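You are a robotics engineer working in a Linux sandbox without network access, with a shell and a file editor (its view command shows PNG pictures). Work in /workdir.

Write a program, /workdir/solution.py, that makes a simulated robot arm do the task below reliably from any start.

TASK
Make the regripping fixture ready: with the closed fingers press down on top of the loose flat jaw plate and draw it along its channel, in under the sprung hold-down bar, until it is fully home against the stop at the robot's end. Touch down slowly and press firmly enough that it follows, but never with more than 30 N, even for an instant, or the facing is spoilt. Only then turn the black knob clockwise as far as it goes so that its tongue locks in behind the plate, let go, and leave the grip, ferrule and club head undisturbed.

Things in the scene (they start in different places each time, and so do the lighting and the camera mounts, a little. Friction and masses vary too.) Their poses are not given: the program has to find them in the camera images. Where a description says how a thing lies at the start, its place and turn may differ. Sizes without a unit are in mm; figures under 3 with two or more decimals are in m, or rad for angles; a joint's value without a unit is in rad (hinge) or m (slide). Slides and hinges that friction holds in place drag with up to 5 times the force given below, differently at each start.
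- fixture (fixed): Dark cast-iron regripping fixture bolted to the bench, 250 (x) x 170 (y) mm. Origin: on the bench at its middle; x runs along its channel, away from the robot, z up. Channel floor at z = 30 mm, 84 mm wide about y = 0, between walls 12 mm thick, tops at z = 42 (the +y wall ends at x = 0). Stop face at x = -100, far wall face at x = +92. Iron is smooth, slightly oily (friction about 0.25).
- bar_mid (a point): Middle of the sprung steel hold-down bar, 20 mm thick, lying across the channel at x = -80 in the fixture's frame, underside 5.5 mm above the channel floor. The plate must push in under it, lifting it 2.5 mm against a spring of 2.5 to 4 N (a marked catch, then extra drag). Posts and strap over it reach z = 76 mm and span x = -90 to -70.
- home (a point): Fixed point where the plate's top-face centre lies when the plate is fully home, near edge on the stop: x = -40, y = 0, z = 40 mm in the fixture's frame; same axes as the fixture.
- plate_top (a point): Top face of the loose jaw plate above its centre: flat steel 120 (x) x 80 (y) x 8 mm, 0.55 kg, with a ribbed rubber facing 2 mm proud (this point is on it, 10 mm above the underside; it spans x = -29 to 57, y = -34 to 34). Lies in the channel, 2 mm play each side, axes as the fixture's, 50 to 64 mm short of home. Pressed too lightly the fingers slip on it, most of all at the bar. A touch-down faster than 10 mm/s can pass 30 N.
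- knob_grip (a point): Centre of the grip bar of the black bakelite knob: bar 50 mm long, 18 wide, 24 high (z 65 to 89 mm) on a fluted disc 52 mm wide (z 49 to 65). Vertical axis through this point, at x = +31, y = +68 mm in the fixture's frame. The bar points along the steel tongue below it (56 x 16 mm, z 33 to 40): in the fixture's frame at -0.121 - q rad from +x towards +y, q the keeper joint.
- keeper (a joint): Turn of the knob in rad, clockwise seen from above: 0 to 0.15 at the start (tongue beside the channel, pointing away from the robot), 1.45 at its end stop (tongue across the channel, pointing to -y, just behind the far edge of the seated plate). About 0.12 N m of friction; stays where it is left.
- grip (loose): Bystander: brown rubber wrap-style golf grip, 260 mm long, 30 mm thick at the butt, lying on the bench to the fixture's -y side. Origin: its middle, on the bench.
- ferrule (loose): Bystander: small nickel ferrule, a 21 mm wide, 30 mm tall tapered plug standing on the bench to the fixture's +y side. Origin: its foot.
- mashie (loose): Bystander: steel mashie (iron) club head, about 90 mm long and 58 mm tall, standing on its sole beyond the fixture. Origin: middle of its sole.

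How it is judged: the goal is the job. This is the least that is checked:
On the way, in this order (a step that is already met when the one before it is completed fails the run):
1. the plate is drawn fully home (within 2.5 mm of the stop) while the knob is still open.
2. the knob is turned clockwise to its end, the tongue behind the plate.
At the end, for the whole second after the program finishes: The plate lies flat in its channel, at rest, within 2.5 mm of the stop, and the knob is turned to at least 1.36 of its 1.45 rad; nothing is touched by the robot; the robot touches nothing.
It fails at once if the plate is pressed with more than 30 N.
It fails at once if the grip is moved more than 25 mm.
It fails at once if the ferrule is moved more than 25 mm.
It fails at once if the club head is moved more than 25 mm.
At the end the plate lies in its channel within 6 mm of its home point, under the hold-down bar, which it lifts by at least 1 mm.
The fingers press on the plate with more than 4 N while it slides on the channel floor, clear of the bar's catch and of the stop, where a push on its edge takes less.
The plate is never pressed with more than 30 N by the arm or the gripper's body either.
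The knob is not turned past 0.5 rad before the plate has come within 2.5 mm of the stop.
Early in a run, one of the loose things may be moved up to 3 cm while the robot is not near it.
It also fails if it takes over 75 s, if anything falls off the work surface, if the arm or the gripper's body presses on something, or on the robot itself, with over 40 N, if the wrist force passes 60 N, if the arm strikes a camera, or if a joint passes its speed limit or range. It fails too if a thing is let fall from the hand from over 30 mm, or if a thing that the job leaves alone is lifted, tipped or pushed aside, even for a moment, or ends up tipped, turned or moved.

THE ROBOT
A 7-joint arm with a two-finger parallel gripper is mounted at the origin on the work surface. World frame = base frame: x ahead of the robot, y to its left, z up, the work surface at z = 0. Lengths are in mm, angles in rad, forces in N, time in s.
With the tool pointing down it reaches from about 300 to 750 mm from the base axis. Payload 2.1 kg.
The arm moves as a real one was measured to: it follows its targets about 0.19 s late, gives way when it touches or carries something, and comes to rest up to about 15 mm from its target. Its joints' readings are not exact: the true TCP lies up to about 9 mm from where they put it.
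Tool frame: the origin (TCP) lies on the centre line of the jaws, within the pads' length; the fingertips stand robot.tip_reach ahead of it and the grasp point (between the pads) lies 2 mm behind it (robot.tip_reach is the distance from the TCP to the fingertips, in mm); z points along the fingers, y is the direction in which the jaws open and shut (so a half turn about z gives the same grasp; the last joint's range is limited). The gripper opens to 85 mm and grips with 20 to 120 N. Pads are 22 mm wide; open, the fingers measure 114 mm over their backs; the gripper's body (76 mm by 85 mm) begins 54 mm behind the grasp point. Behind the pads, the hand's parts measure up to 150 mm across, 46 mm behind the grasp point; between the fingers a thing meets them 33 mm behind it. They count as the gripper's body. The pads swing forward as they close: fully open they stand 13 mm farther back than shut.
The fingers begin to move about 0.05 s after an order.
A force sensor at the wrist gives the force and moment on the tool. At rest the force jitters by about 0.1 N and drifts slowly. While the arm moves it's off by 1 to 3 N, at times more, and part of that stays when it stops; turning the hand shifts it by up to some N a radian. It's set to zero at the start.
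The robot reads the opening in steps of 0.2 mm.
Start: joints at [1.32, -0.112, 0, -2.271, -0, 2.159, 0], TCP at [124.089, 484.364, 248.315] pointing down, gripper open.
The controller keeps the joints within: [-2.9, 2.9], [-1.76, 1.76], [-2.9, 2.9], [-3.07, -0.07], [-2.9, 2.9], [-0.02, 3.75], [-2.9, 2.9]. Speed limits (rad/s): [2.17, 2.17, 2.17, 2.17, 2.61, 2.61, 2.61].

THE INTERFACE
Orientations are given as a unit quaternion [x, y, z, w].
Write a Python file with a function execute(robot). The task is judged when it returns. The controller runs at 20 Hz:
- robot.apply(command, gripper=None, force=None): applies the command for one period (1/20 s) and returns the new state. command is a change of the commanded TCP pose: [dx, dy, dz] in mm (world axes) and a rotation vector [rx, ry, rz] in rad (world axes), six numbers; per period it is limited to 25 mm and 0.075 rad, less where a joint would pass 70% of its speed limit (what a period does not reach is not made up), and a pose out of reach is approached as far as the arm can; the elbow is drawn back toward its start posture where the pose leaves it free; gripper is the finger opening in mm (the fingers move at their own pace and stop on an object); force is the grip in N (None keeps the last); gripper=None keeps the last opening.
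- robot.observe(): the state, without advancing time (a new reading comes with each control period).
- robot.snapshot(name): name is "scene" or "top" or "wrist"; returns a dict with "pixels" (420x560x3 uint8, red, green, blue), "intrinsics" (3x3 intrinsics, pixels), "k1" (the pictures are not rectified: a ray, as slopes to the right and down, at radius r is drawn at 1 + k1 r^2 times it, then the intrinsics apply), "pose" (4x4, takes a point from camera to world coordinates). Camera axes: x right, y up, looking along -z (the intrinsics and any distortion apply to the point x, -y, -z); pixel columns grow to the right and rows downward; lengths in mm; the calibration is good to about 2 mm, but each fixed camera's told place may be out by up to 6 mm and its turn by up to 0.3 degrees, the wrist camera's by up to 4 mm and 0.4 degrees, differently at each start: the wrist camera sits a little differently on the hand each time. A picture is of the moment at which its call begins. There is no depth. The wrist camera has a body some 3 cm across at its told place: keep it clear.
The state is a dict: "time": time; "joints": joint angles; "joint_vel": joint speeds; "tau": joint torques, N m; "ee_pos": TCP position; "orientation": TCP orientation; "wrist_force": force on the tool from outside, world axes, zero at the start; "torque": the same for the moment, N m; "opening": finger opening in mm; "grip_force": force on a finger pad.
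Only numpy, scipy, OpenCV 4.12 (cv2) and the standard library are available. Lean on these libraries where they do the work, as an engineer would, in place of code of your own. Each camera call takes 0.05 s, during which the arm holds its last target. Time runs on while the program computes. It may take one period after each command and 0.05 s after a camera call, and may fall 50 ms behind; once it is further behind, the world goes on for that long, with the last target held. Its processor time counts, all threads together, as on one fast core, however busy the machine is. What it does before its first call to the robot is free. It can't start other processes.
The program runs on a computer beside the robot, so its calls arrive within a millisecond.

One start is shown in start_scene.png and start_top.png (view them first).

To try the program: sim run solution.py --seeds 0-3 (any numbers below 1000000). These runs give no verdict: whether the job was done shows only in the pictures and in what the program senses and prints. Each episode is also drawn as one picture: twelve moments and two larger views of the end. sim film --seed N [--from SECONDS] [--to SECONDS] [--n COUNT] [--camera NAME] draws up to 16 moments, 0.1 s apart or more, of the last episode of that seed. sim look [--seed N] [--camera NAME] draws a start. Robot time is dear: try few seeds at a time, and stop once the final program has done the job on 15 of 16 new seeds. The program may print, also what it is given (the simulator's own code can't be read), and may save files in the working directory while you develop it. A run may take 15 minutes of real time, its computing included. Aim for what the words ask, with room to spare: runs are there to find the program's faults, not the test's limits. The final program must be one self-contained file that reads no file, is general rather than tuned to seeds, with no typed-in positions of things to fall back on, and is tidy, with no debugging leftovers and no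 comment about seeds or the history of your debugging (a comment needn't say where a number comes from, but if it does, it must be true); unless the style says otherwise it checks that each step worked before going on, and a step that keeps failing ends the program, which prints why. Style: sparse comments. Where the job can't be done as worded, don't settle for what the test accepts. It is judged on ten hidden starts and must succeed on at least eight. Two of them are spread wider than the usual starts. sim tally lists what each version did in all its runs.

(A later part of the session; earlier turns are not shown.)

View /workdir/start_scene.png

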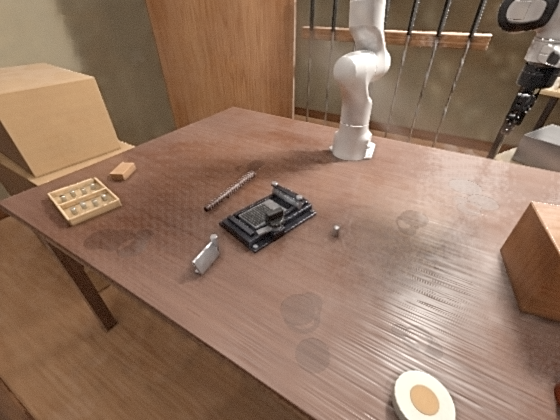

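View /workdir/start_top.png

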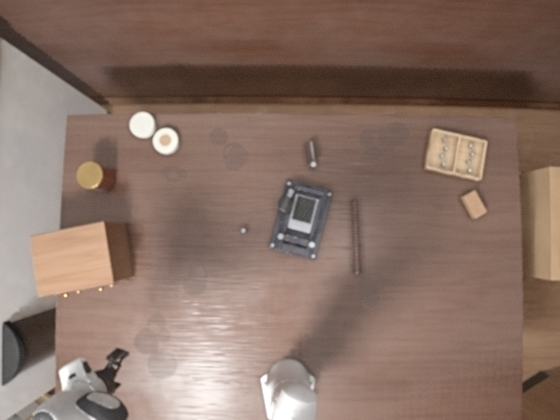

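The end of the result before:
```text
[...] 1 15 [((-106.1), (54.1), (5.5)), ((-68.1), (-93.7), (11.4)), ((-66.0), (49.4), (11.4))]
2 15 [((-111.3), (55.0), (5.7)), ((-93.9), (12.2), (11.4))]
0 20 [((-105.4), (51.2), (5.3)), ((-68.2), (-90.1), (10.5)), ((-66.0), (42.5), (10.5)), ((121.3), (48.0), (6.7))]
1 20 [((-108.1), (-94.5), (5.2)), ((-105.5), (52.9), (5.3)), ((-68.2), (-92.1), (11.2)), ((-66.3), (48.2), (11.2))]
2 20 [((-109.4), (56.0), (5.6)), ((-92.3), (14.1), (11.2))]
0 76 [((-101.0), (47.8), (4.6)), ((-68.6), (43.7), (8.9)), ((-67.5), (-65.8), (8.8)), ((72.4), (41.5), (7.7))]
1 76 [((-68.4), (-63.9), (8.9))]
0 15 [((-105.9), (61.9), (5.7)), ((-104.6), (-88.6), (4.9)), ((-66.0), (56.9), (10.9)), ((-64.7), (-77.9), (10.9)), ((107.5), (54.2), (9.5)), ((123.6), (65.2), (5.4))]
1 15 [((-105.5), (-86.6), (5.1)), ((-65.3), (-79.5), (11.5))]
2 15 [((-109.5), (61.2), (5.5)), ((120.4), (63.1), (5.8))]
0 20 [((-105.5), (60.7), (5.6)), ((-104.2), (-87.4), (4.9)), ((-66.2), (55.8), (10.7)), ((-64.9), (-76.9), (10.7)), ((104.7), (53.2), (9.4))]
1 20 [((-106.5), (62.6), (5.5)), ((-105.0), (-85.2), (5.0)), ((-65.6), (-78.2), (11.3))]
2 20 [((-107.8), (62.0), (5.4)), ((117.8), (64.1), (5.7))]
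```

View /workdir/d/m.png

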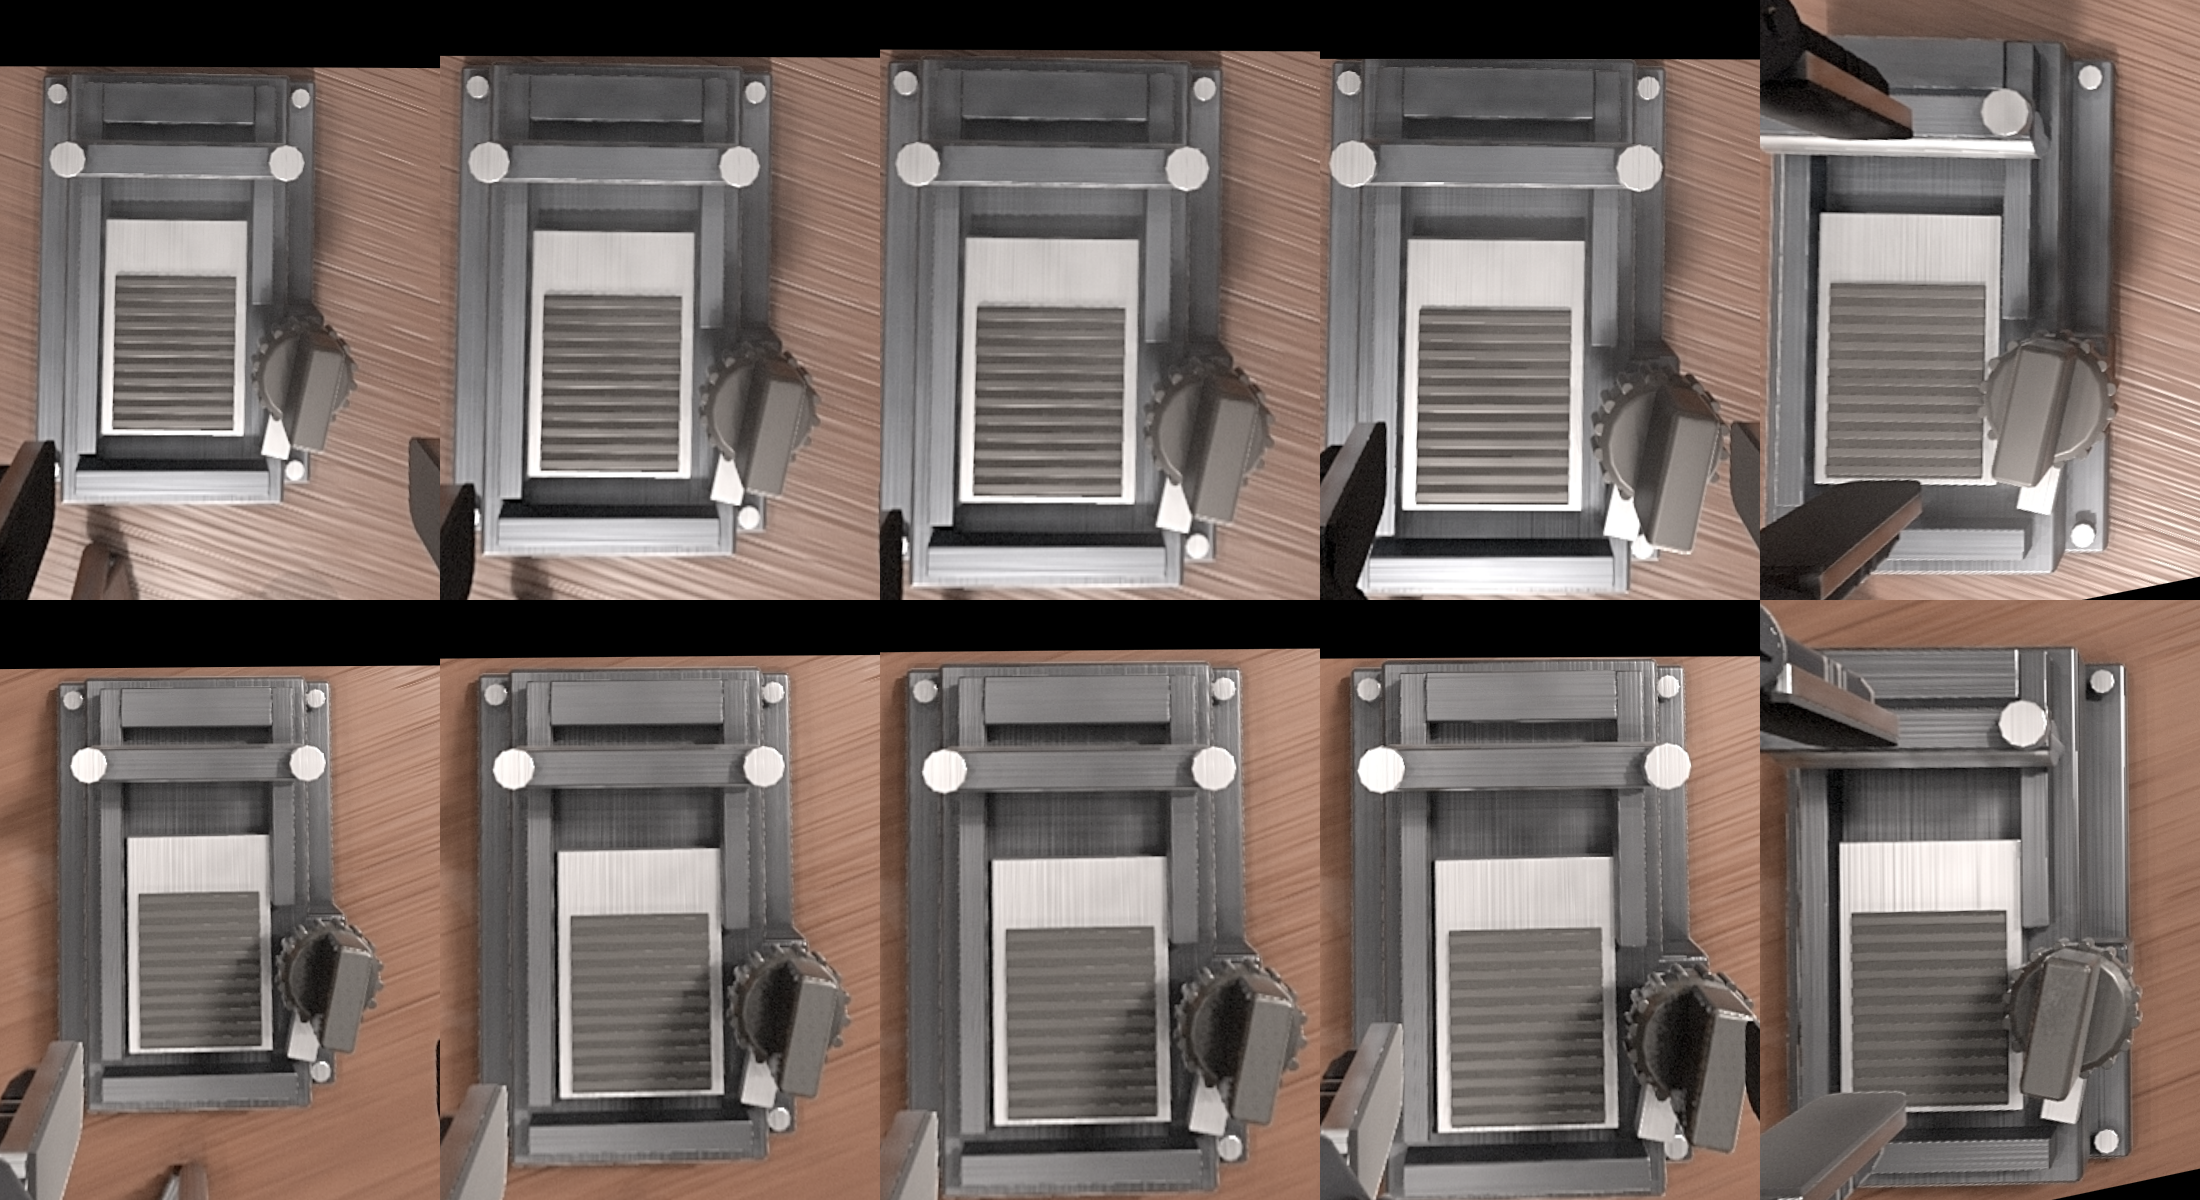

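```bash
cd /workdir; cat > vis.py <<'E'
"""Draw the jaw plate home in the regripping fixture, then lock it with the knob."""
from collections import namedtuple

import cv2
import numpy as np
from scipy.ndimage import map_coordinates
from scipy.optimize import least_squares
from scipy.spatial.transform import Rotation as Rot

# Fixture frame, mm and rad.
HOME_X = -40.0
FACING_Z = 40.0
KNOB = np.array([31.0, 68.0, 0.0])
KNOB_OPEN_YAW = -0.121
KNOB_END = 1.45
CAP_X, CAP_Y, CAP_Z, CAP_R = -80.0, 55.0, 76.0, 8.8
BOLT_X, BOLT_Y, BOLT_Z, BOLT_R = 115.0, 75.0, 17.0, 5.7
TONGUE_TIP = 56.0


class Failure(Exception):
    pass


def turn(yaw):
    return Rot.from_euler("z", yaw)


# ---------------------------------------------------------------- vision

def project(shot, points):
    pose, k = shot["pose"], shot["intrinsics"]
    cam = (points - pose[:3, 3]) @ pose[:3, :3]
    ray = cam[..., :2] * [1, -1] / -cam[..., 2:]
    ray = ray * (1 + shot["k1"] * (ray ** 2).sum(-1, keepdims=True))
    return ray * [k[0, 0], k[1, 1]] + k[:2, 2]


def plan_view(shot, xs, ys, z):
    """The picture resampled on a level world grid: columns are x, rows are y."""
    x, y = np.meshgrid(xs, ys)
    uv = project(shot, np.dstack([x, y, np.full_like(x, z)])).astype(np.float32)
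    return cv2.remap(shot["pixels"], uv, None, cv2.INTER_LINEAR,
                     borderMode=cv2.BORDER_REPLICATE).astype(np.float32)


def contrast(image, inside, outside):
    kernel = inside / inside.sum() - outside / outside.sum()
    return cv2.filter2D(image, -1, kernel.astype(np.float32))


def find_fixture(shot):
    """Rough origin and yaw: a rectangle of the fixture's size, bluer than the bench."""
    step = 4.0
    xs, ys = np.arange(300, 820, step), np.arange(-400, 400, step)
    view = plan_view(shot, xs, ys, 30.0)
    blue = (view[..., 2] - view[..., 0]) / (view.sum(-1) + 30)
    a, b = np.meshgrid(*[np.arange(-48, 49) * step] * 2)
    found = []
    for yaw in np.arange(-1.0, 1.01, 0.04):
        c, s = np.cos(yaw), np.sin(yaw)
        out = np.maximum(abs(a * c + b * s) - 125, abs(b * c - a * s) - 85)
        score = contrast(blue, (out < 0) & (out > -30), (out > 4) & (out < 28))
        _, best, _, (col, row) = cv2.minMaxLoc(score)
        found.append((best, xs[col], ys[row], yaw))
    best, x, y, yaw = max(found)
    if best < 0.025:
        raise Failure("the fixture is not visible from the top camera")
    return np.array([x, y, 0.0]), yaw


def find_caps(shot, origin, yaw):
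    """Better origin and yaw from the pair of bright caps on the hold-down posts."""
    middle = origin + turn(yaw).apply([CAP_X, 0, 0])
    grid = np.arange(-120.0, 121.0)
    view = plan_view(shot, middle[0] + grid, middle[1] + grid, CAP_Z + origin[2]).min(-1)
    r = np.hypot(*np.meshgrid(*[np.arange(-14, 15)] * 2))
    disc = contrast(view, r < CAP_R - 0.5, (r > CAP_R + 1) & (r < CAP_R + 4.5))
    found = []
    for angle in yaw + np.arange(-0.2, 0.201, 0.01):
        half = turn(angle).apply([0, CAP_Y, 0])
        pair = [cv2.warpAffine(disc, np.array([[1, 0, dx], [0, 1, dy]]), disc.shape)
                for dx, dy, _ in (half, -half)]
        _, best, _, (col, row) = cv2.minMaxLoc(np.minimum(*pair))
        found.append((best, grid[col], grid[row], angle))
    _, dx, dy, angle = max(found)
    return middle + [dx, dy, 0] - turn(angle).apply([CAP_X, 0, 0]), angle


# An outline is an array of rows: point (3), direction from bright to dark (3).
def circle(x, y, z, radius, count):
    a = np.linspace(0, 2 * np.pi, count, endpoint=False)
    out = np.c_[np.cos(a), np.sin(a), 0 * a]
    return np.c_[[x, y, z] + radius * out, out]


def line(start, end, z, dark, count):
    return np.c_[np.linspace([*start, z], [*end, z], count), np.tile([*dark, 0], (count, 1))]


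def placed(outline, rotation, shift):
    m = rotation.as_matrix().T
    return np.c_[outline[:, :3] @ m + shift, outline[:, 3:] @ m]


CAPS = np.vstack([circle(CAP_X, s * CAP_Y, CAP_Z, CAP_R, 24) for s in (-1, 1)])
BOLTS = np.vstack([circle(t * BOLT_X, s * BOLT_Y, BOLT_Z, BOLT_R, 12)
                   for s in (-1, 1) for t in (-1, 1)])
PLATE_ENDS = np.vstack([line((-60, -34), (-60, 34), 38, (-1, 0), 14),
                        line((-29, -30), (-29, 30), 40, (1, 0), 14),
                        line((57, -30), (57, 30), 40, (-1, 0), 14),
                        line((60, -34), (60, 34), 38, (1, 0), 14)])
PLATE_SIDES = np.vstack([line((-56, s * 40), (56, s * 40), 38, (0, s), 20) for s in (-1, 1)]
                        + [line((-25, s * 34), (53, s * 34), 40, (0, -s), 14) for s in (-1, 1)])
TONGUE = np.vstack([line((36, s * 8), (TONGUE_TIP - 2, s * 8), 40, (0, s), 10) for s in (-1, 1)]
                   + [line((TONGUE_TIP, -6), (TONGUE_TIP, 6), 40, (1, 0), 6)])

Sighting = namedtuple("Sighting", "origin yaw plate_x plate_y knob")


class EdgeImage:
    def __init__(self, shot):
        self.shot = shot
        self.grey = cv2.GaussianBlur(shot["pixels"].min(-1).astype(np.float32), (0, 0), 0.7)

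    def steps(self, outline, offsets):
        """Pixels and normals of a world outline, and the brightness drop at offsets from it."""
        uv = project(self.shot, outline[:, :3])
        along = project(self.shot, outline[:, :3] + np.cross([0, 0, 0.1], outline[:, 3:])) - uv
        normal = along[:, ::-1] * [-1, 1] / np.linalg.norm(along, axis=1, keepdims=True)

        def sample(shift):
            p = uv[:, None] + normal[:, None] * (offsets + shift)[:, None]
            return map_coordinates(self.grey, [p[..., 1], p[..., 0]], order=1, cval=np.nan)

        return uv, normal, np.nan_to_num(sample(-1.0) - sample(1.0))

    def support(self, outline):
        drop = self.steps(outline, np.array([-0.7, 0.0, 0.7]))[2].max(1)
        return np.clip(drop, 0, 70).sum()

    def match(self, outline, reach):
        offsets = np.arange(-reach, reach + 0.1, 0.25)
        uv, normal, drop = self.steps(outline, offsets)
        best = drop.argmax(1)
        seen = (drop.max(1) > 15) & (best > 0) & (best < len(offsets) - 1)
        return uv + normal * offsets[best, None], normal, seen


def clear_of_bar(outline):
    return (outline[:, 0] > -58) | (outline[:, 2] > FACING_Z) | (outline[:, 2] < 30)


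def sight(shot, origin, yaw):
    """Fit fixture, plate and tongue to a wrist picture; knob is None if the tongue is hidden."""
    origin, yaw = find_caps(shot, origin, yaw)
    image = EdgeImage(shot)
    still = Rot.identity()

    def ends_support(x):
        ends = placed(PLATE_ENDS, still, [x, 0, 0])
        return image.support(placed(ends[clear_of_bar(ends)], turn(yaw), origin))

    plate_x = max(np.arange(HOME_X - 5, 36, 0.5), key=ends_support)
    plate = np.vstack([PLATE_ENDS, PLATE_SIDES])

    # p: fixture origin, tilts and yaw; plate x, y and yaw in the fixture.
    def to_world(outline, p):
        return placed(outline, Rot.from_euler("xyz", p[3:6]), p[:3])

    def model(p):
        return np.vstack([CAPS, BOLTS, placed(plate, turn(p[8]), [p[6], p[7], 0])])

    p = np.r_[origin, 0, 0, yaw, plate_x, 0, 0]
    prior = np.r_[origin[:2], 0, 0, 0, yaw, plate_x, 0, 0]
    spread = np.array([50, 50, 10, 0.004, 0.004, 1, 50, 2, 0.02])
    for reach in (6, 4, 2.5):
        target, normal, seen = image.match(to_world(model(p), p), reach)
        seen &= clear_of_bar(model(p))

        def misfit(p):
            return ((project(shot, to_world(model(p), p)[:, :3]) - target) * normal).sum(1)

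        p = least_squares(lambda p: np.r_[misfit(p)[seen], (p - prior) / spread], p,
                          loss="soft_l1", f_scale=0.5, x_scale="jac", max_nfev=8).x
    good = seen & (abs(misfit(p)) < 1.5)
    first_end = len(CAPS) + len(BOLTS)
    ends, sides = np.split(good[first_end:], [len(PLATE_ENDS)])
    if good[:len(CAPS)].mean() < 0.55 or ends.sum() < 14 or sides.sum() < 20:
        raise Failure("the wrist picture does not match the fixture and plate")

    def tongue_support(q):
        return image.support(to_world(placed(TONGUE, turn(KNOB_OPEN_YAW - q), KNOB), p))

    angles = np.arange(-0.1, KNOB_END + 0.1, 0.01)
    scores = np.array([tongue_support(q) for q in angles])
    near = scores > 0.9 * scores.max()
    near &= abs(angles - angles[scores.argmax()]) < 0.06
    knob = angles[near].mean() if scores.max() > 20 * len(TONGUE) else None
    #DBG
    return Sighting(p[:3], p[5], p[6], p[7], knob)
E
cat > v3.py <<'E'
import pickle,glob,time,sys
src=open('vis.py').read().replace("#DBG","global D; D=dict(locals())")
exec(src)
rows=[]
for f in sorted(glob.glob('d/w_*')):
    o=pickle.load(open(f,'rb'));t=time.time();c=find_fixture(o['top']);print(c,time.time()-t);row=[]
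    for w,s in o['w'][:3]:
        t=time.time()
        try: r=sight(w,*c)
        except Failure as e: print(e);row.append(np.zeros((840,760,3),np.uint8));continue
        p=D['p'];print(np.round(p,3),r.knob,round(D['scores'].max()/26),D['good'][:48].sum(),D['good'][48:96].sum(),D['ends'].sum(),D['sides'].sum(),round(time.time()-t,2))
        im=cv2.resize(w['pixels'],None,fx=2,fy=2,interpolation=cv2.INTER_CUBIC)
        M=np.vstack([D['model'](p),placed(TONGUE,turn(-.121-(r.knob or 0)),KNOB)]);g=np.r_[D['good'],np.ones(26,bool)]
        for u,k in zip(project(w,D['to_world'](M,p)[:,:3]),g): cv2.circle(im,tuple(np.round(u*2+.5).astype(int)),1,(0,255,0) if k else (255,0,0),-1)
        row.append(im[:,280:1040])
    rows.append(np.hstack(row))
cv2.imwrite('d/m.png',np.vstack(rows[:2])[...,::-1])
E
python3 v3.py
```

View /workdir/d/m.png

```text
(array([576.,  72.,   0.]), np.float64(0.3200000000000012)) 0.09275650978088379
[ 5.96846e+02  5.36130e+01  2.44600e+00 -1.30000e-02 -1.80000e-02
  3.26000e-01  1.46540e+01 -9.27000e-01 -4.00000e-03] 0.0999999999999999 56 47 8 56 68 0.1
[ 5.97117e+02  5.47300e+01  2.37100e+00 -2.60000e-02 -2.70000e-02
  3.26000e-01  1.42040e+01 -1.74000e-01 -2.00000e-03] 0.08499999999999991 55 48 5 49 68 0.09
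the wrist picture does not match the fixture and plate
(array([624., -28.,   0.]), np.float64(-0.3199999999999994)) 0.08543682098388672
[ 6.31053e+02 -4.32530e+01  3.53000e+00 -1.40000e-02 -2.60000e-02
 -3.31000e-01  2.17410e+01  5.35000e-01  5.00000e-03] 0.08499999999999991 64 45 8 56 66 0.09
[ 6.31847e+02 -4.08580e+01  3.21500e+00 -1.10000e-02 -3.50000e-02
 -3.29000e-01  2.12210e+01  4.23000e-01  6.00000e-03] 0.08499999999999991 53 47 8 56 65 0.09
the wrist picture does not match the fixture and plate
(array([624., -92.,   0.]), np.float64(-0.27999999999999936)) 0.0846555233001709
[ 6.27947e+02 -1.06722e+02  1.83800e+00 -1.00000e-03 -2.30000e-02
 -2.87000e-01  1.86590e+01  4.14000e-01  0.00000e+00] 0.05499999999999991 66 46 9 56 67 0.09
[ 6.28645e+02 -1.04941e+02  1.57400e+00 -2.00000e-03 -3.10000e-02
 -2.82000e-01  1.82730e+01  2.25000e-01 -4.00000e-03] 0.04999999999999991 53 48 7 56 67 0.09
the wrist picture does not match the fixture and plate
```

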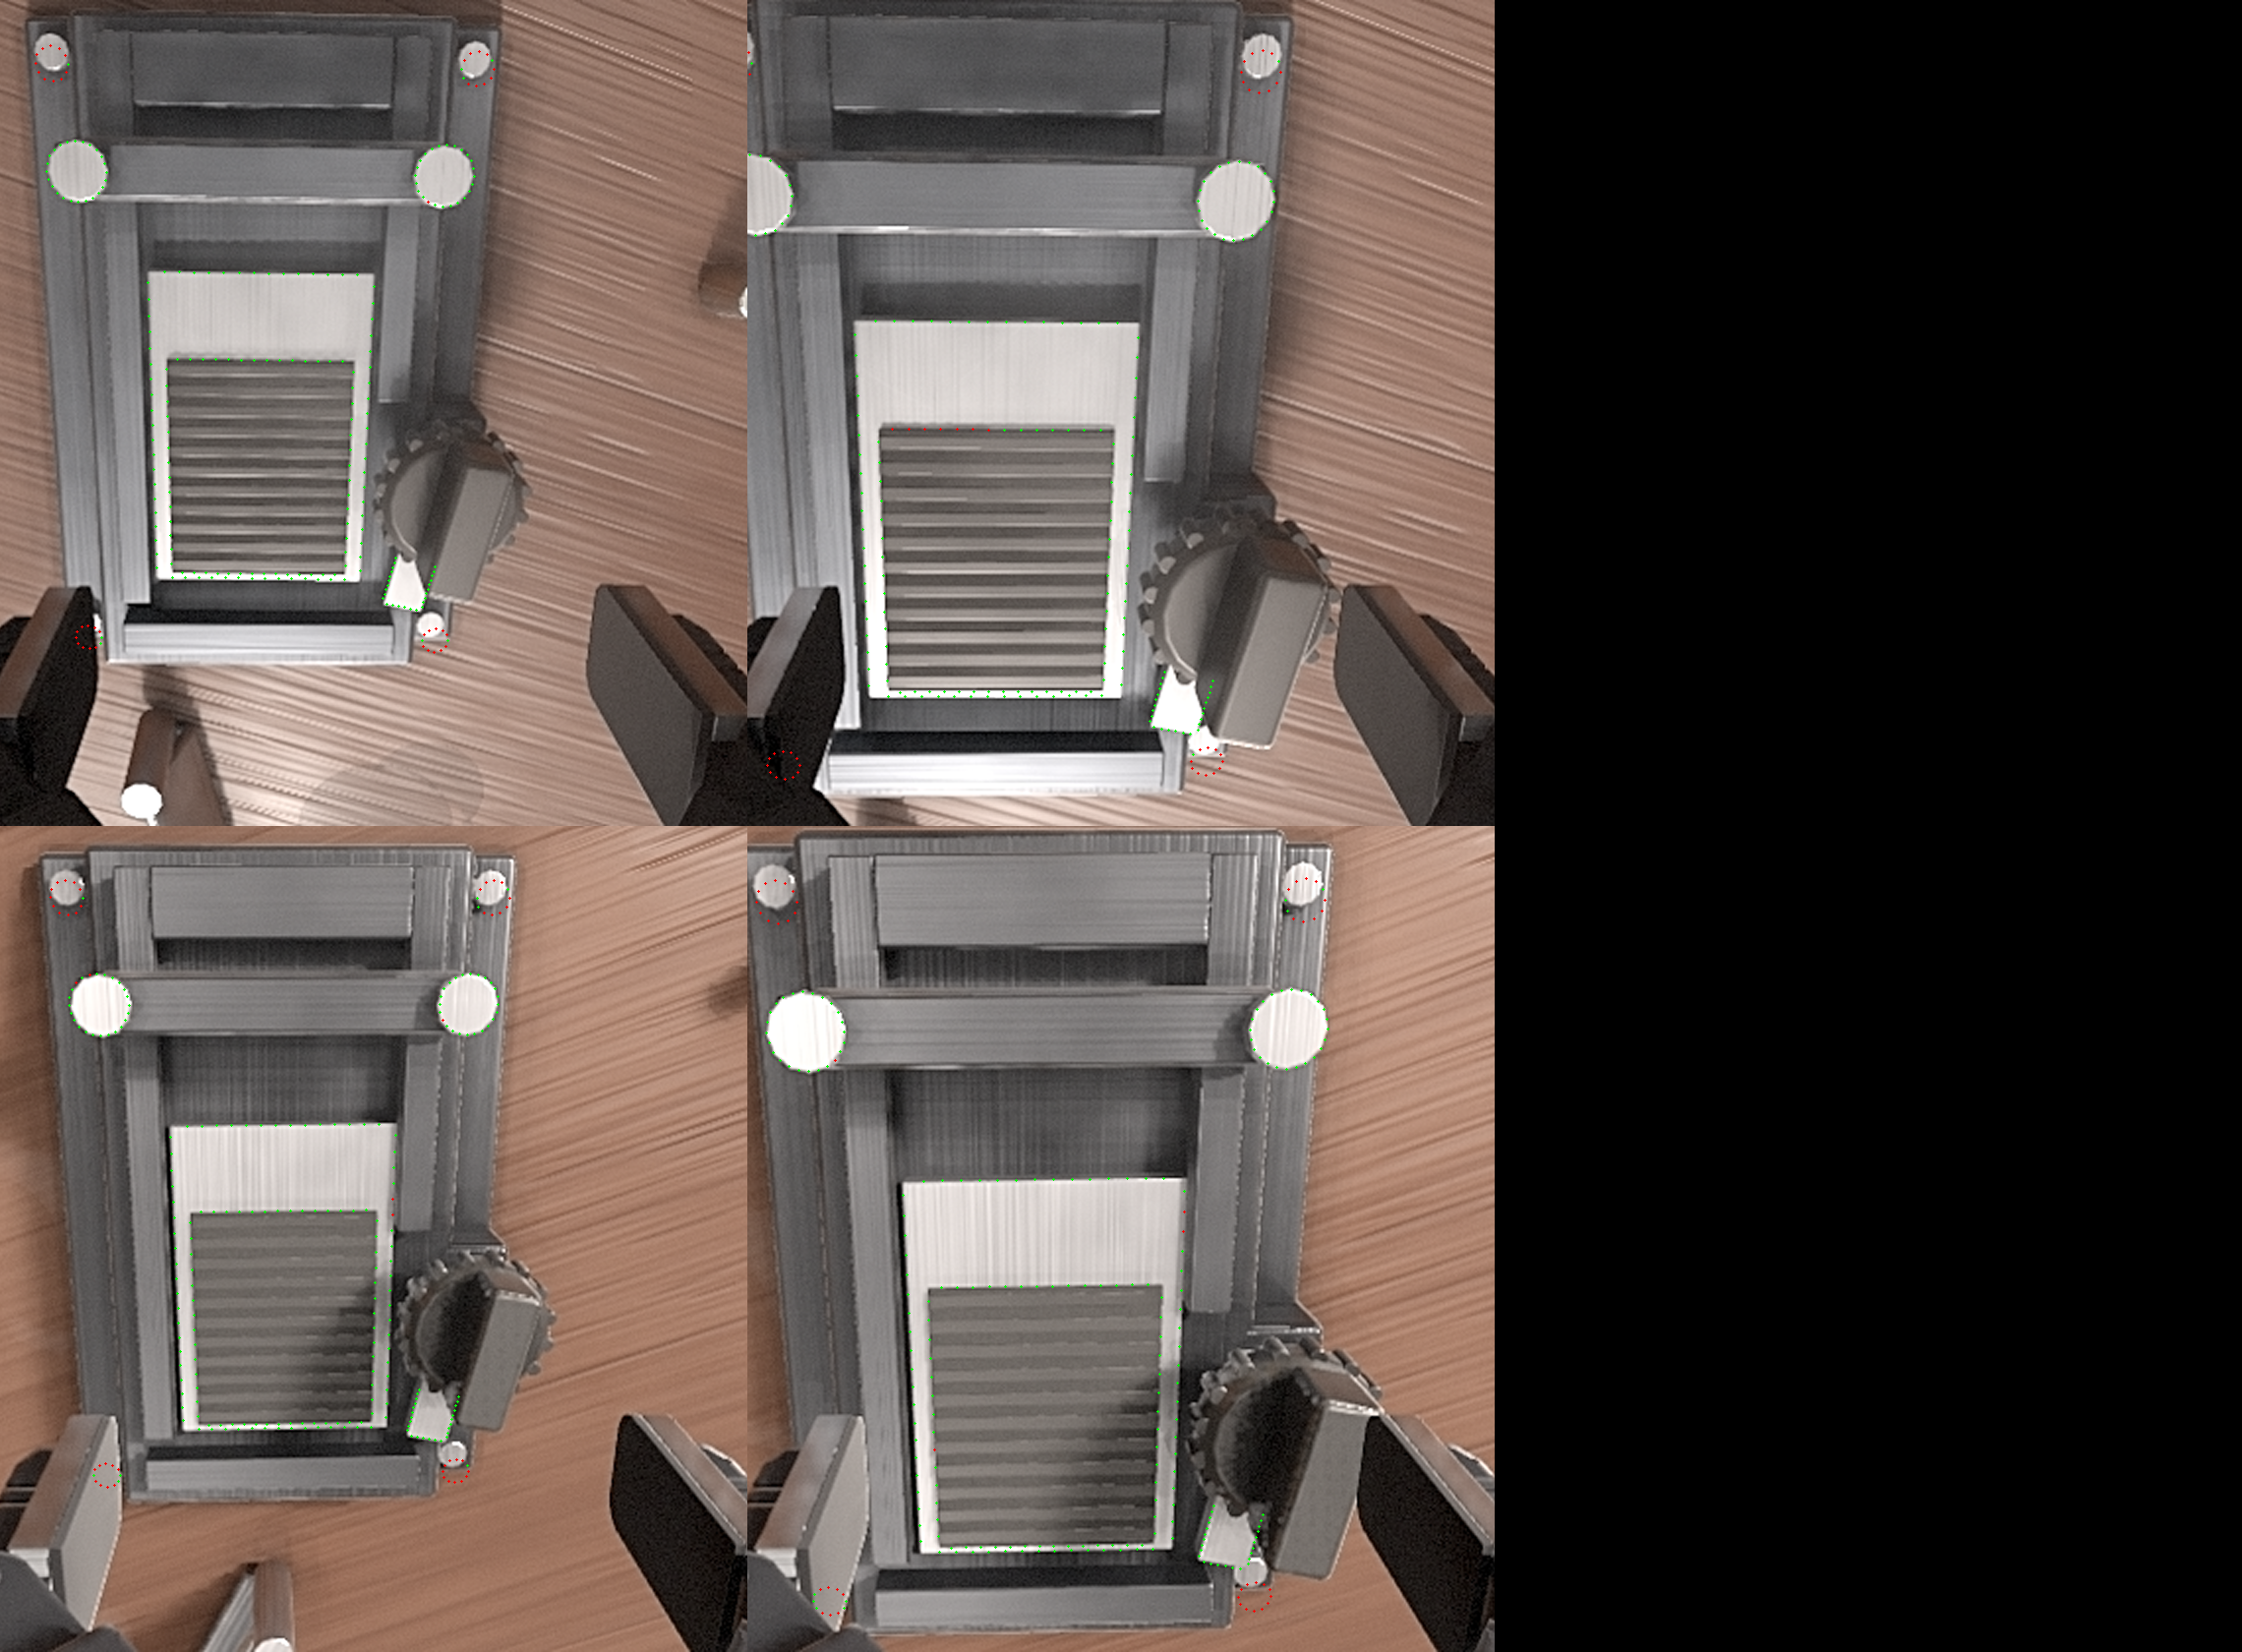

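```bash
cd /workdir; cat > v4.py <<'E'
import pickle,glob,time,sys
src=open('vis.py').read().replace("#DBG","global D; D=dict(locals())")
exec(src)
np.set_printoptions(suppress=True,precision=3,linewidth=150)
V=[];P=[]
for f in sorted(glob.glob('d/w_*')):
    o=pickle.load(open(f,'rb'));c=find_fixture(o['top'])
    for k,(w,s) in enumerate(o['w'][:3]):
        if k<2: sight(w,*c); p=D['p'].copy()
        else:
            p=p.copy(); p[3:5]=0; p[:2]+=turn(p[5]).apply([-3,1,0])[:2]
        V.append((w,EdgeImage(w),k));P.append(p)
def model(p,g):
    caps=np.vstack([circle(g[0],s*g[1],g[2],g[3],24) for s in(-1,1)])
    bolts=np.vstack([circle(t*g[4],s*g[5],g[6],g[7],24) for s in(-1,1) for t in(-1,1)])
    m=np.vstack([caps,bolts,placed(np.vstack([PLATE_ENDS,PLATE_SIDES]),turn(p[8]),[p[6],p[7],0])])
    return placed(m,Rot.from_euler('xyz',p[3:6]),p[:3])
n=len(P);x=np.r_[np.ravel(P),-77,55,76,8.8,115,75,17,5.7]
for i in range(n): x[i*9:i*9+2]-=turn(P[i][5]).apply([3,0,0])[:2]*(V[i][2]<2);x[i*9+6]+=3
for reach in (8,6,4,3,2,2):
    M=[V[i][1].match(model(x[i*9:i*9+9],x[-8:]),reach) for i in range(n)]
    def r(x):
        R=[]
        for i in range(n):
            t,nn,s=M[i];e=((project(V[i][0],model(x[i*9:i*9+9],x[-8:])[:,:3])-t)*nn).sum(1)[s]
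            R+=[e/(1+(e/.7)**2)**.35,x[i*9+3:i*9+5]/.01]
            if i%3: R.append((x[i*9+6:i*9+9]-x[i*9-3:i*9])*[10,10,300])
        return np.concatenate(R)
    x=least_squares(r,x,x_scale='jac',max_nfev=12).x
    print(x[-8:],np.median(abs(r(x))))
print(x[:-8].reshape(n,9))
rows=[]
for i in range(6):
    w=V[i][0];im=cv2.resize(w['pixels'],None,fx=2,fy=2,interpolation=cv2.INTER_CUBIC);p=x[i*9:i*9+9]
    ex=np.vstack([line((-100,-40),(-100,40),42,(1,0),10),line((92,-40),(92,40),42,(1,0),10),line((0,42),(0,54),42,(1,0),4),circle(31,68,65,26,30)])
    for u in project(w,model(p,x[-8:])[:,:3]): cv2.circle(im,tuple(np.round(u*2+.5).astype(int)),1,(0,255,0),-1)
    for u in project(w,placed(ex,Rot.from_euler('xyz',p[3:6]),p[:3])[:,:3]): cv2.circle(im,tuple(np.round(u*2+.5).astype(int)),1,(255,0,0),-1)
    rows.append(im[:,200:1100])
cv2.imwrite('d/m.png',np.vstack([np.hstack([rows[0],rows[2]]),np.hstack([rows[3],rows[5]])])[...,::-1])
E
python3 v4.py
```

View /workdir/d/m.png

```text
[-75.804  55.185  71.348   8.859 114.101  74.506  13.467   5.612] 0.32159363439860356
[-75.344  53.974  76.04    8.666 113.202  74.027  14.927   5.685] 0.29966277732180574
[-75.245  53.908  76.373   8.67  113.089  73.988  15.166   5.713] 0.25782439406872537
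[-75.289  53.914  76.233   8.675 113.093  73.978  15.111   5.703] 0.2503026092117149
[-75.326  53.936  76.134   8.675 113.141  74.005  14.956   5.708] 0.24486268759082663
[-75.276  53.928  76.221   8.675 113.093  73.99   15.088   5.709] 0.24689827908204032
[[ 592.08    51.077    4.172   -0.021   -0.009    0.322   19.177   -0.2     -0.001]
 [ 591.229   53.067    4.037   -0.021   -0.01     0.325   19.191   -0.216   -0.001]
 [ 591.855   55.416    5.48    -0.015    0.002    0.322   19.19    -0.22    -0.   ]
 [ 625.906  -41.842    5.038   -0.02    -0.017   -0.33    26.28     0.655    0.004]
 [ 625.837  -39.296    4.79    -0.018   -0.017   -0.328   26.288    0.649    0.004]
 [ 623.371  -40.715    5.336   -0.017   -0.007   -0.33    26.303    0.643    0.005]
 [ 622.671 -105.674    3.342   -0.015   -0.013   -0.282   23.28     0.361   -0.008]
 [ 622.671 -103.761    3.176   -0.013   -0.014   -0.28    23.296    0.368   -0.008]
 [ 619.692 -106.375    3.778   -0.017   -0.015   -0.281   23.309    0.364   -0.008]]
```

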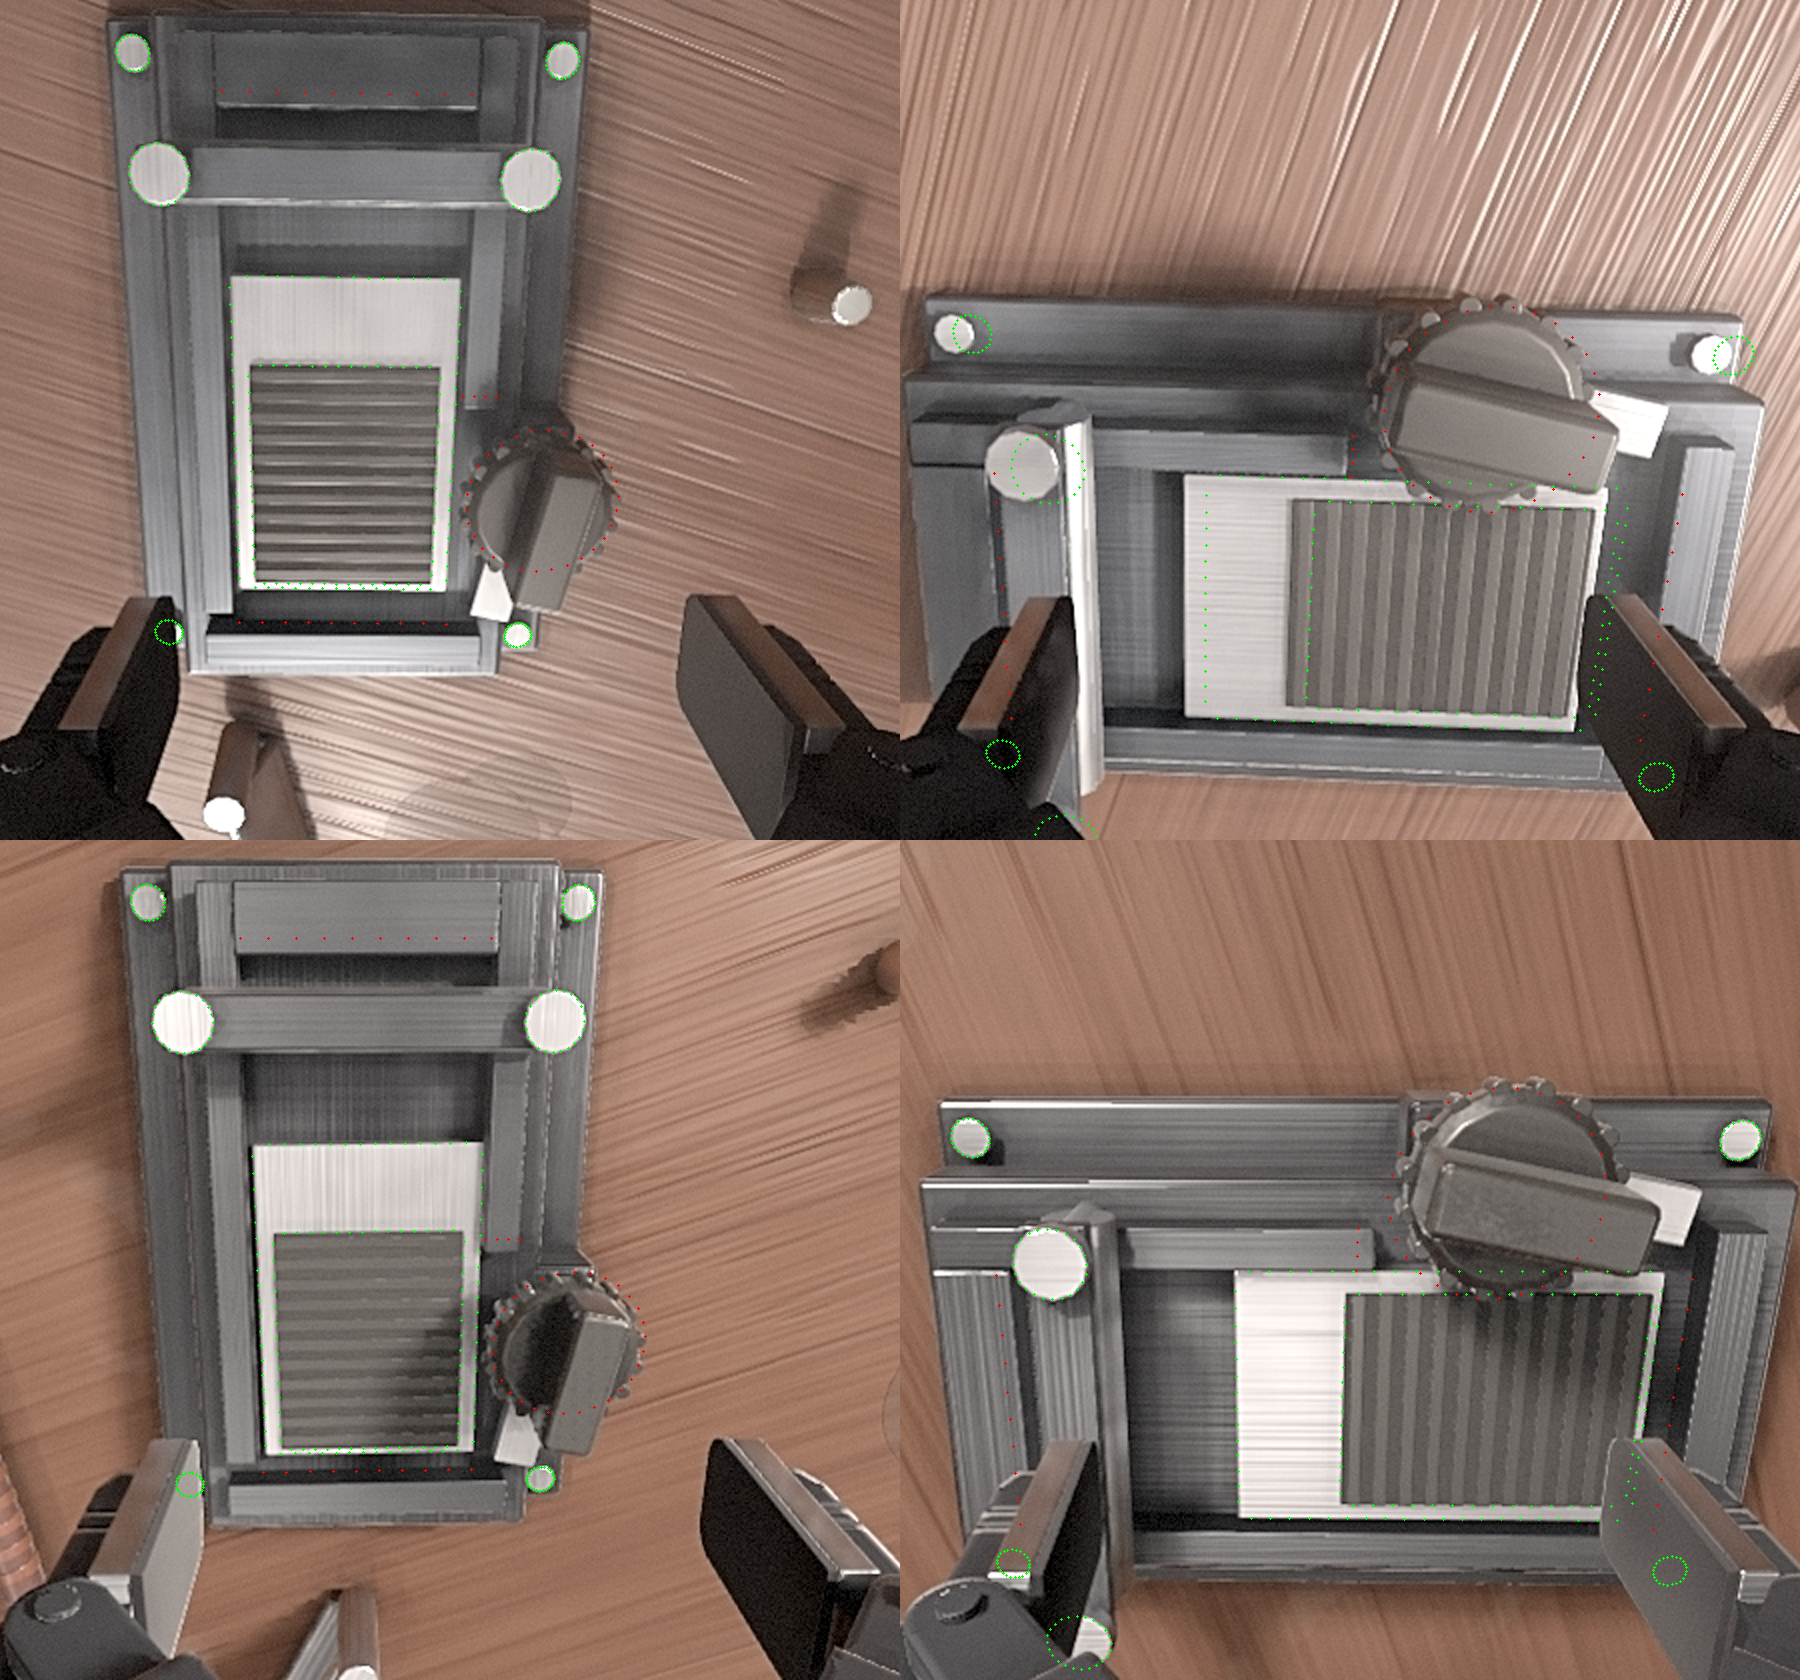

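```bash
cd /workdir; python3 - <<'E'
s=open('vis.py').read()
def rep(a,b):
    global s
    assert a in s,a
    s=s.replace(a,b)
rep("-80.0, 55.0, 76.0, 8.8","-80.0, 54.0, 76.0, 8.7")
rep("BOLT_X, BOLT_Y, BOLT_Z, BOLT_R = 115.0, 75.0, 17.0, 5.7","BOLT_XS, BOLT_Y, BOLT_Z, BOLT_R = (-118.0, 108.0), 74.0, 15.0, 5.7")
rep("circle(t * BOLT_X, s * BOLT_Y","circle(x, s * BOLT_Y")
rep("for s in (-1, 1) for t in (-1, 1)])","for s in (-1, 1) for x in BOLT_XS])")
rep("0.004, 0.004, 1,","0.01, 0.01, 1,")
rep("""        p = least_squares(lambda p: np.r_[misfit(p)[seen], (p - prior) / spread], p,
                          loss="soft_l1", f_scale=0.5, x_scale="jac", max_nfev=8).x
""","""        def cost(p):
            e = misfit(p)[seen]
            return np.r_[e / (1 + (e / 0.7) ** 2) ** 0.3, (p - prior) / spread]

        p = least_squares(cost, p, x_scale="jac", max_nfev=8).x
""")
rep("(6, 4, 2.5)","(6, 5, 3, 2.5)")
rep('Sighting = namedtuple("Sighting", "origin yaw plate_x plate_y knob")','''class Sighting(namedtuple("Sighting", "origin rotation plate_x plate_y knob")):
    """The fixture's frame as the arm's own readings place it, with plate and knob in it."""

    @property
    def yaw(self):
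        return self.rotation.as_euler("xyz")[2]

    def pose(self, point, yaw=0.0):
        return self.origin + self.rotation.apply(point), self.rotation * pointing_down(yaw)
''')
rep("Sighting(p[:3], p[5], p[6], p[7], knob)",'Sighting(p[:3], Rot.from_euler("xyz", p[3:6]), p[6], p[7], knob)')
rep('''

# ---------------------------------------------------------------- vision''','''

def pointing_down(yaw):
    return turn(yaw) * Rot.from_euler("x", np.pi)


# ---------------------------------------------------------------- vision''')
open('vis.py','w').write(s)
E
python3 v3.py
cat > ctl.py <<'E'


# ---------------------------------------------------------------- motion

DT = 0.05
OPEN, SHUT = 85.0, 0.0
VIEW = np.array([0.0, 10.0, 180.0])
PRESS = 18.0


class Arm:
    def __init__(self, robot):
        self.robot = robot
        self.state = robot.observe()
        self.target_pos, self.target_rot = self.pos.copy(), self.rot
        self.force_zero, self.torque_zero = np.zeros(3), np.zeros(3)

    @property
    def pos(self):
        return self.state["ee_pos"]

    @property
    def rot(self):
        return Rot.from_quat(self.state["orientation"])

    @property
    def force(self):
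        return self.state["wrist_force"] - self.force_zero

    @property
    def torque(self):
        return self.state["torque"] - self.torque_zero

    def step(self, shift=(0, 0, 0), spin=(0, 0, 0), gripper=None, force=None):
        self.state = self.robot.apply(np.r_[shift, spin], gripper, force)
        self.target_pos = self.target_pos + shift
        self.target_rot = Rot.from_rotvec(spin) * self.target_rot

    def wait(self, seconds, gripper=None, force=None):
        for _ in range(round(seconds / DT)):
            self.step(gripper=gripper, force=force)

    def tare(self):
        readings = []
        for _ in range(5):
            self.step()
            readings.append([self.state["wrist_force"], self.state["torque"]])
        self.force_zero, self.torque_zero = np.mean(readings, axis=0)

    def glide(self, shift, spin=(0, 0, 0), speed=150.0, gripper=None, limit=None):
        """Shift and turn the target smoothly; give up on a force above the limit."""
        shift, spin = np.asarray(shift, float), np.asarray(spin, float)
        seconds = max(0.4, np.linalg.norm(shift) / speed + 0.3, np.linalg.norm(spin) / 0.7)
        u = np.linspace(0, 1, round(seconds / DT) + 1)
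        for share in np.diff(u * u * (3 - 2 * u)):
            self.step(shift * share, spin * share, gripper)
            if limit and np.linalg.norm(self.force) > limit:
                self.glide([0, 0, 40])
                raise Failure("the hand met something unexpected")

    def move(self, pos, rot, **options):
        self.glide(pos - self.target_pos, (rot * self.target_rot.inv()).as_rotvec(), **options)

    def settle(self, pos, rot, seconds=2.5, tolerance=1.0):
        """Take up the arm's standing error."""
        self.wait(0.25)
        for _ in range(round(seconds / DT)):
            error, twist = pos - self.pos, (rot * self.rot.inv()).as_rotvec()
            if np.linalg.norm(error) < tolerance and np.linalg.norm(twist) < 0.012:
                break
            self.step(0.12 * error, 0.12 * twist)


def look(arm, origin, yaw):
    """Sight the fixture from above, trying other viewpoints if the fit is poor."""
    for offset in ([0, 0, 0], [-15, 15, 25], [15, -10, 45]):
        arm.move(origin + turn(yaw).apply(VIEW + offset), pointing_down(yaw), speed=200, gripper=OPEN)
        arm.wait(0.6)
        try:
            return sight(arm.robot.snapshot("wrist"), origin, yaw)
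        except Failure as failure:
            reason = failure
    raise reason


def draw_plate(arm, seen, press):
    along, across, up = seen.rotation.as_matrix().T
    touch_x = seen.plate_x + 25
    hover = seen.pose([touch_x, seen.plate_y - 3, FACING_Z + arm.robot.tip_reach + 14])
    arm.move(hover[0] + 50 * up, hover[1], gripper=SHUT)
    arm.wait(0.3)
    arm.tare()
    arm.move(*hover, speed=60, limit=10)
    arm.settle(*hover)
    arm.tare()

    def sideways(direction):
        return 0.08 * ((hover[0] - arm.pos) @ direction) * direction

    #TAG touch
    while arm.force @ up < 3:
        if (hover[0] - arm.pos) @ up > 26:
            arm.glide(60 * up)
            raise Failure("the fingers did not find the plate")
        arm.step(-5 * DT * up + sideways(along) + sideways(across))

    def hold(force):
        return np.clip(0.02 * (arm.force @ up - force), -0.25, 1.0) * up

    #TAG press
    for _ in range(100):
        arm.step(hold(press))
        if arm.force @ up > press - 2:
            break
    #TAG draw
    start = arm.pos.copy()
    needed = seen.plate_x - HOME_X
    for i in range(300):
        left = needed - (start - arm.pos) @ along
        if left < -4:
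            break
        speed = min(14, 2 + i) if left > 32 else 8
        arm.step(hold(press) - speed * DT * along + 0.3 * sideways(across))
    #TAG lift
    for _ in range(100):
        if arm.force @ up < 1.5:
            break
        arm.step(10 * DT * up + 0.01 * (6 - arm.force @ along) * -along)
    arm.glide(50 * up, speed=80)


def turn_knob(arm, seen):
    up = seen.rotation.apply([0, 0, 1])
    q = 0.075 if seen.knob is None else seen.knob
    grasp = seen.pose(KNOB + [0, 0, 71 + arm.robot.tip_reach], KNOB_OPEN_YAW - q)
    above = grasp[0] + 32 * up
    arm.move(above, grasp[1], gripper=45)
    arm.settle(above, grasp[1])
    arm.tare()
    #TAG down
    arm.glide(-32 * up, speed=50, limit=12)
    arm.settle(*grasp)
    arm.tare()

    def give():
        f = arm.force
        size = np.linalg.norm(f)
        return f / max(size, 1e-6) * min(0.03 * max(size - 2, 0), 0.8)

    #TAG close
    for opening in np.r_[np.linspace(40, 12, 24), np.zeros(10)]:
        arm.step(give(), gripper=opening, force=60)

    def angle():
        x = (seen.rotation.inv() * arm.rot).apply([1, 0, 0])
        return KNOB_OPEN_YAW - np.arctan2(x[1], x[0])

    #TAG turn
    for i in range(200):
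        if angle() > KNOB_END + 0.1 or arm.torque @ up > 1.5:
            break
        rate = min(0.5, 0.05 * (i + 1)) if angle() < KNOB_END - 0.25 else 0.15
        arm.step(give(), -rate * DT * up)
    #TAG open
    for _ in range(20):
        if arm.torque @ up < 0.3:
            break
        arm.step(give(), 0.15 * DT * up)
    for opening in np.linspace(18, 50, 12):
        arm.step(give(), gripper=opening)
    arm.wait(0.2)
    arm.glide(50 * up, speed=70)


def execute(robot):
    arm = Arm(robot)
    origin, yaw = find_fixture(robot.snapshot("top"))
    seen = look(arm, origin, yaw)
    seen = look(arm, seen.origin, seen.yaw)
    draw_plate(arm, seen, PRESS)
    seen = look(arm, seen.origin, seen.yaw)
    if seen.plate_x > HOME_X + 2:
        return
    turn_knob(arm, seen)
    seen = look(arm, seen.origin, seen.yaw)
E
cat > wrap.py <<'E'

import pickle,time as _t
LOG=[];SH=[];TAG=['start']
def tag(n): TAG[0]=n
_ex=execute;_sight=sight
def sight(shot,o,y):
    SH.append([shot,o,y,None]);r=_sight(shot,o,y);SH[-1][3]=tuple(r)
    print('t%.1f'%LOG[-1]['time'],np.round(r.origin,1),np.round(r.rotation.as_euler('xyz'),3),'plate %.2f %.2f'%(r.plate_x,r.plate_y),'knob',r.knob and round(r.knob,3));return r
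_st=Arm.step
def _step(self,*a,**k):
    _st(self,*a,**k);LOG.append(dict(self.state,cmd=self.target_pos.copy(),cq=self.target_rot.as_quat(),f=self.force,m=self.torque,tag=TAG[0]))
Arm.step=_step
def execute(robot):
    try: _ex(robot)
    finally:
        n='d/log_%d.pkl'%(_t.time()*1000);pickle.dump((LOG,SH),open(n,'wb'));print(n)
        for g in dict.fromkeys(l['tag'] for l in LOG):
            L=[l for l in LOG if l['tag']==g];f=np.array([l['f'] for l in L])
            print('  %-6s t%.1f fz max %.1f fxy max %.1f mz max %.2f'%(g,L[0]['time'],f[:,2].max(),np.hypot(f[:,0],f[:,1]).max(),max(l['m'][2] for l in L)))
E
cat > mk.sh <<'E'
cat vis.py ctl.py wrap.py | sed -E 's/#TAG (\w+)/tag("\1")/' > dev.py
cat vis.py ctl.py | grep -vE '#TAG|#DBG' > solution.py
E
cat > pl.py <<'E'
import pickle,sys,glob,numpy as np,cv2
from scipy.spatial.transform import Rotation as Rot
f=sorted(glob.glob('d/log_*'))[int(sys.argv[1])];L,S=pickle.load(open(f,'rb'))
np.set_printoptions(suppress=True,precision=1,linewidth=200,floatmode='fixed')
o,R=[s for s in S if s[3]][1][3][:2];I=R.inv();st=int(sys.argv[2])
ang=lambda q:(lambda x:-.121-np.arctan2(x[1],x[0]))((I*Rot.from_quat(q)).apply([1,0,0]))
for l in [l for l in L if l['tag'] in sys.argv[3:]][::st]:
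    print('%.2f'%l['time'],l['tag'],I.apply(l['ee_pos']-o),'c',I.apply(l['cmd']-o),'F',I.apply(l['f']),'q %.3f %.3f mz %.2f op %.1f'%(ang(l['orientation']),ang(l['cq']),l['m'][2],l['opening']))
E
sh mk.sh; sim run dev.py --seeds 0; python3 pl.py -1 3 touch press draw lift down close turn open
```

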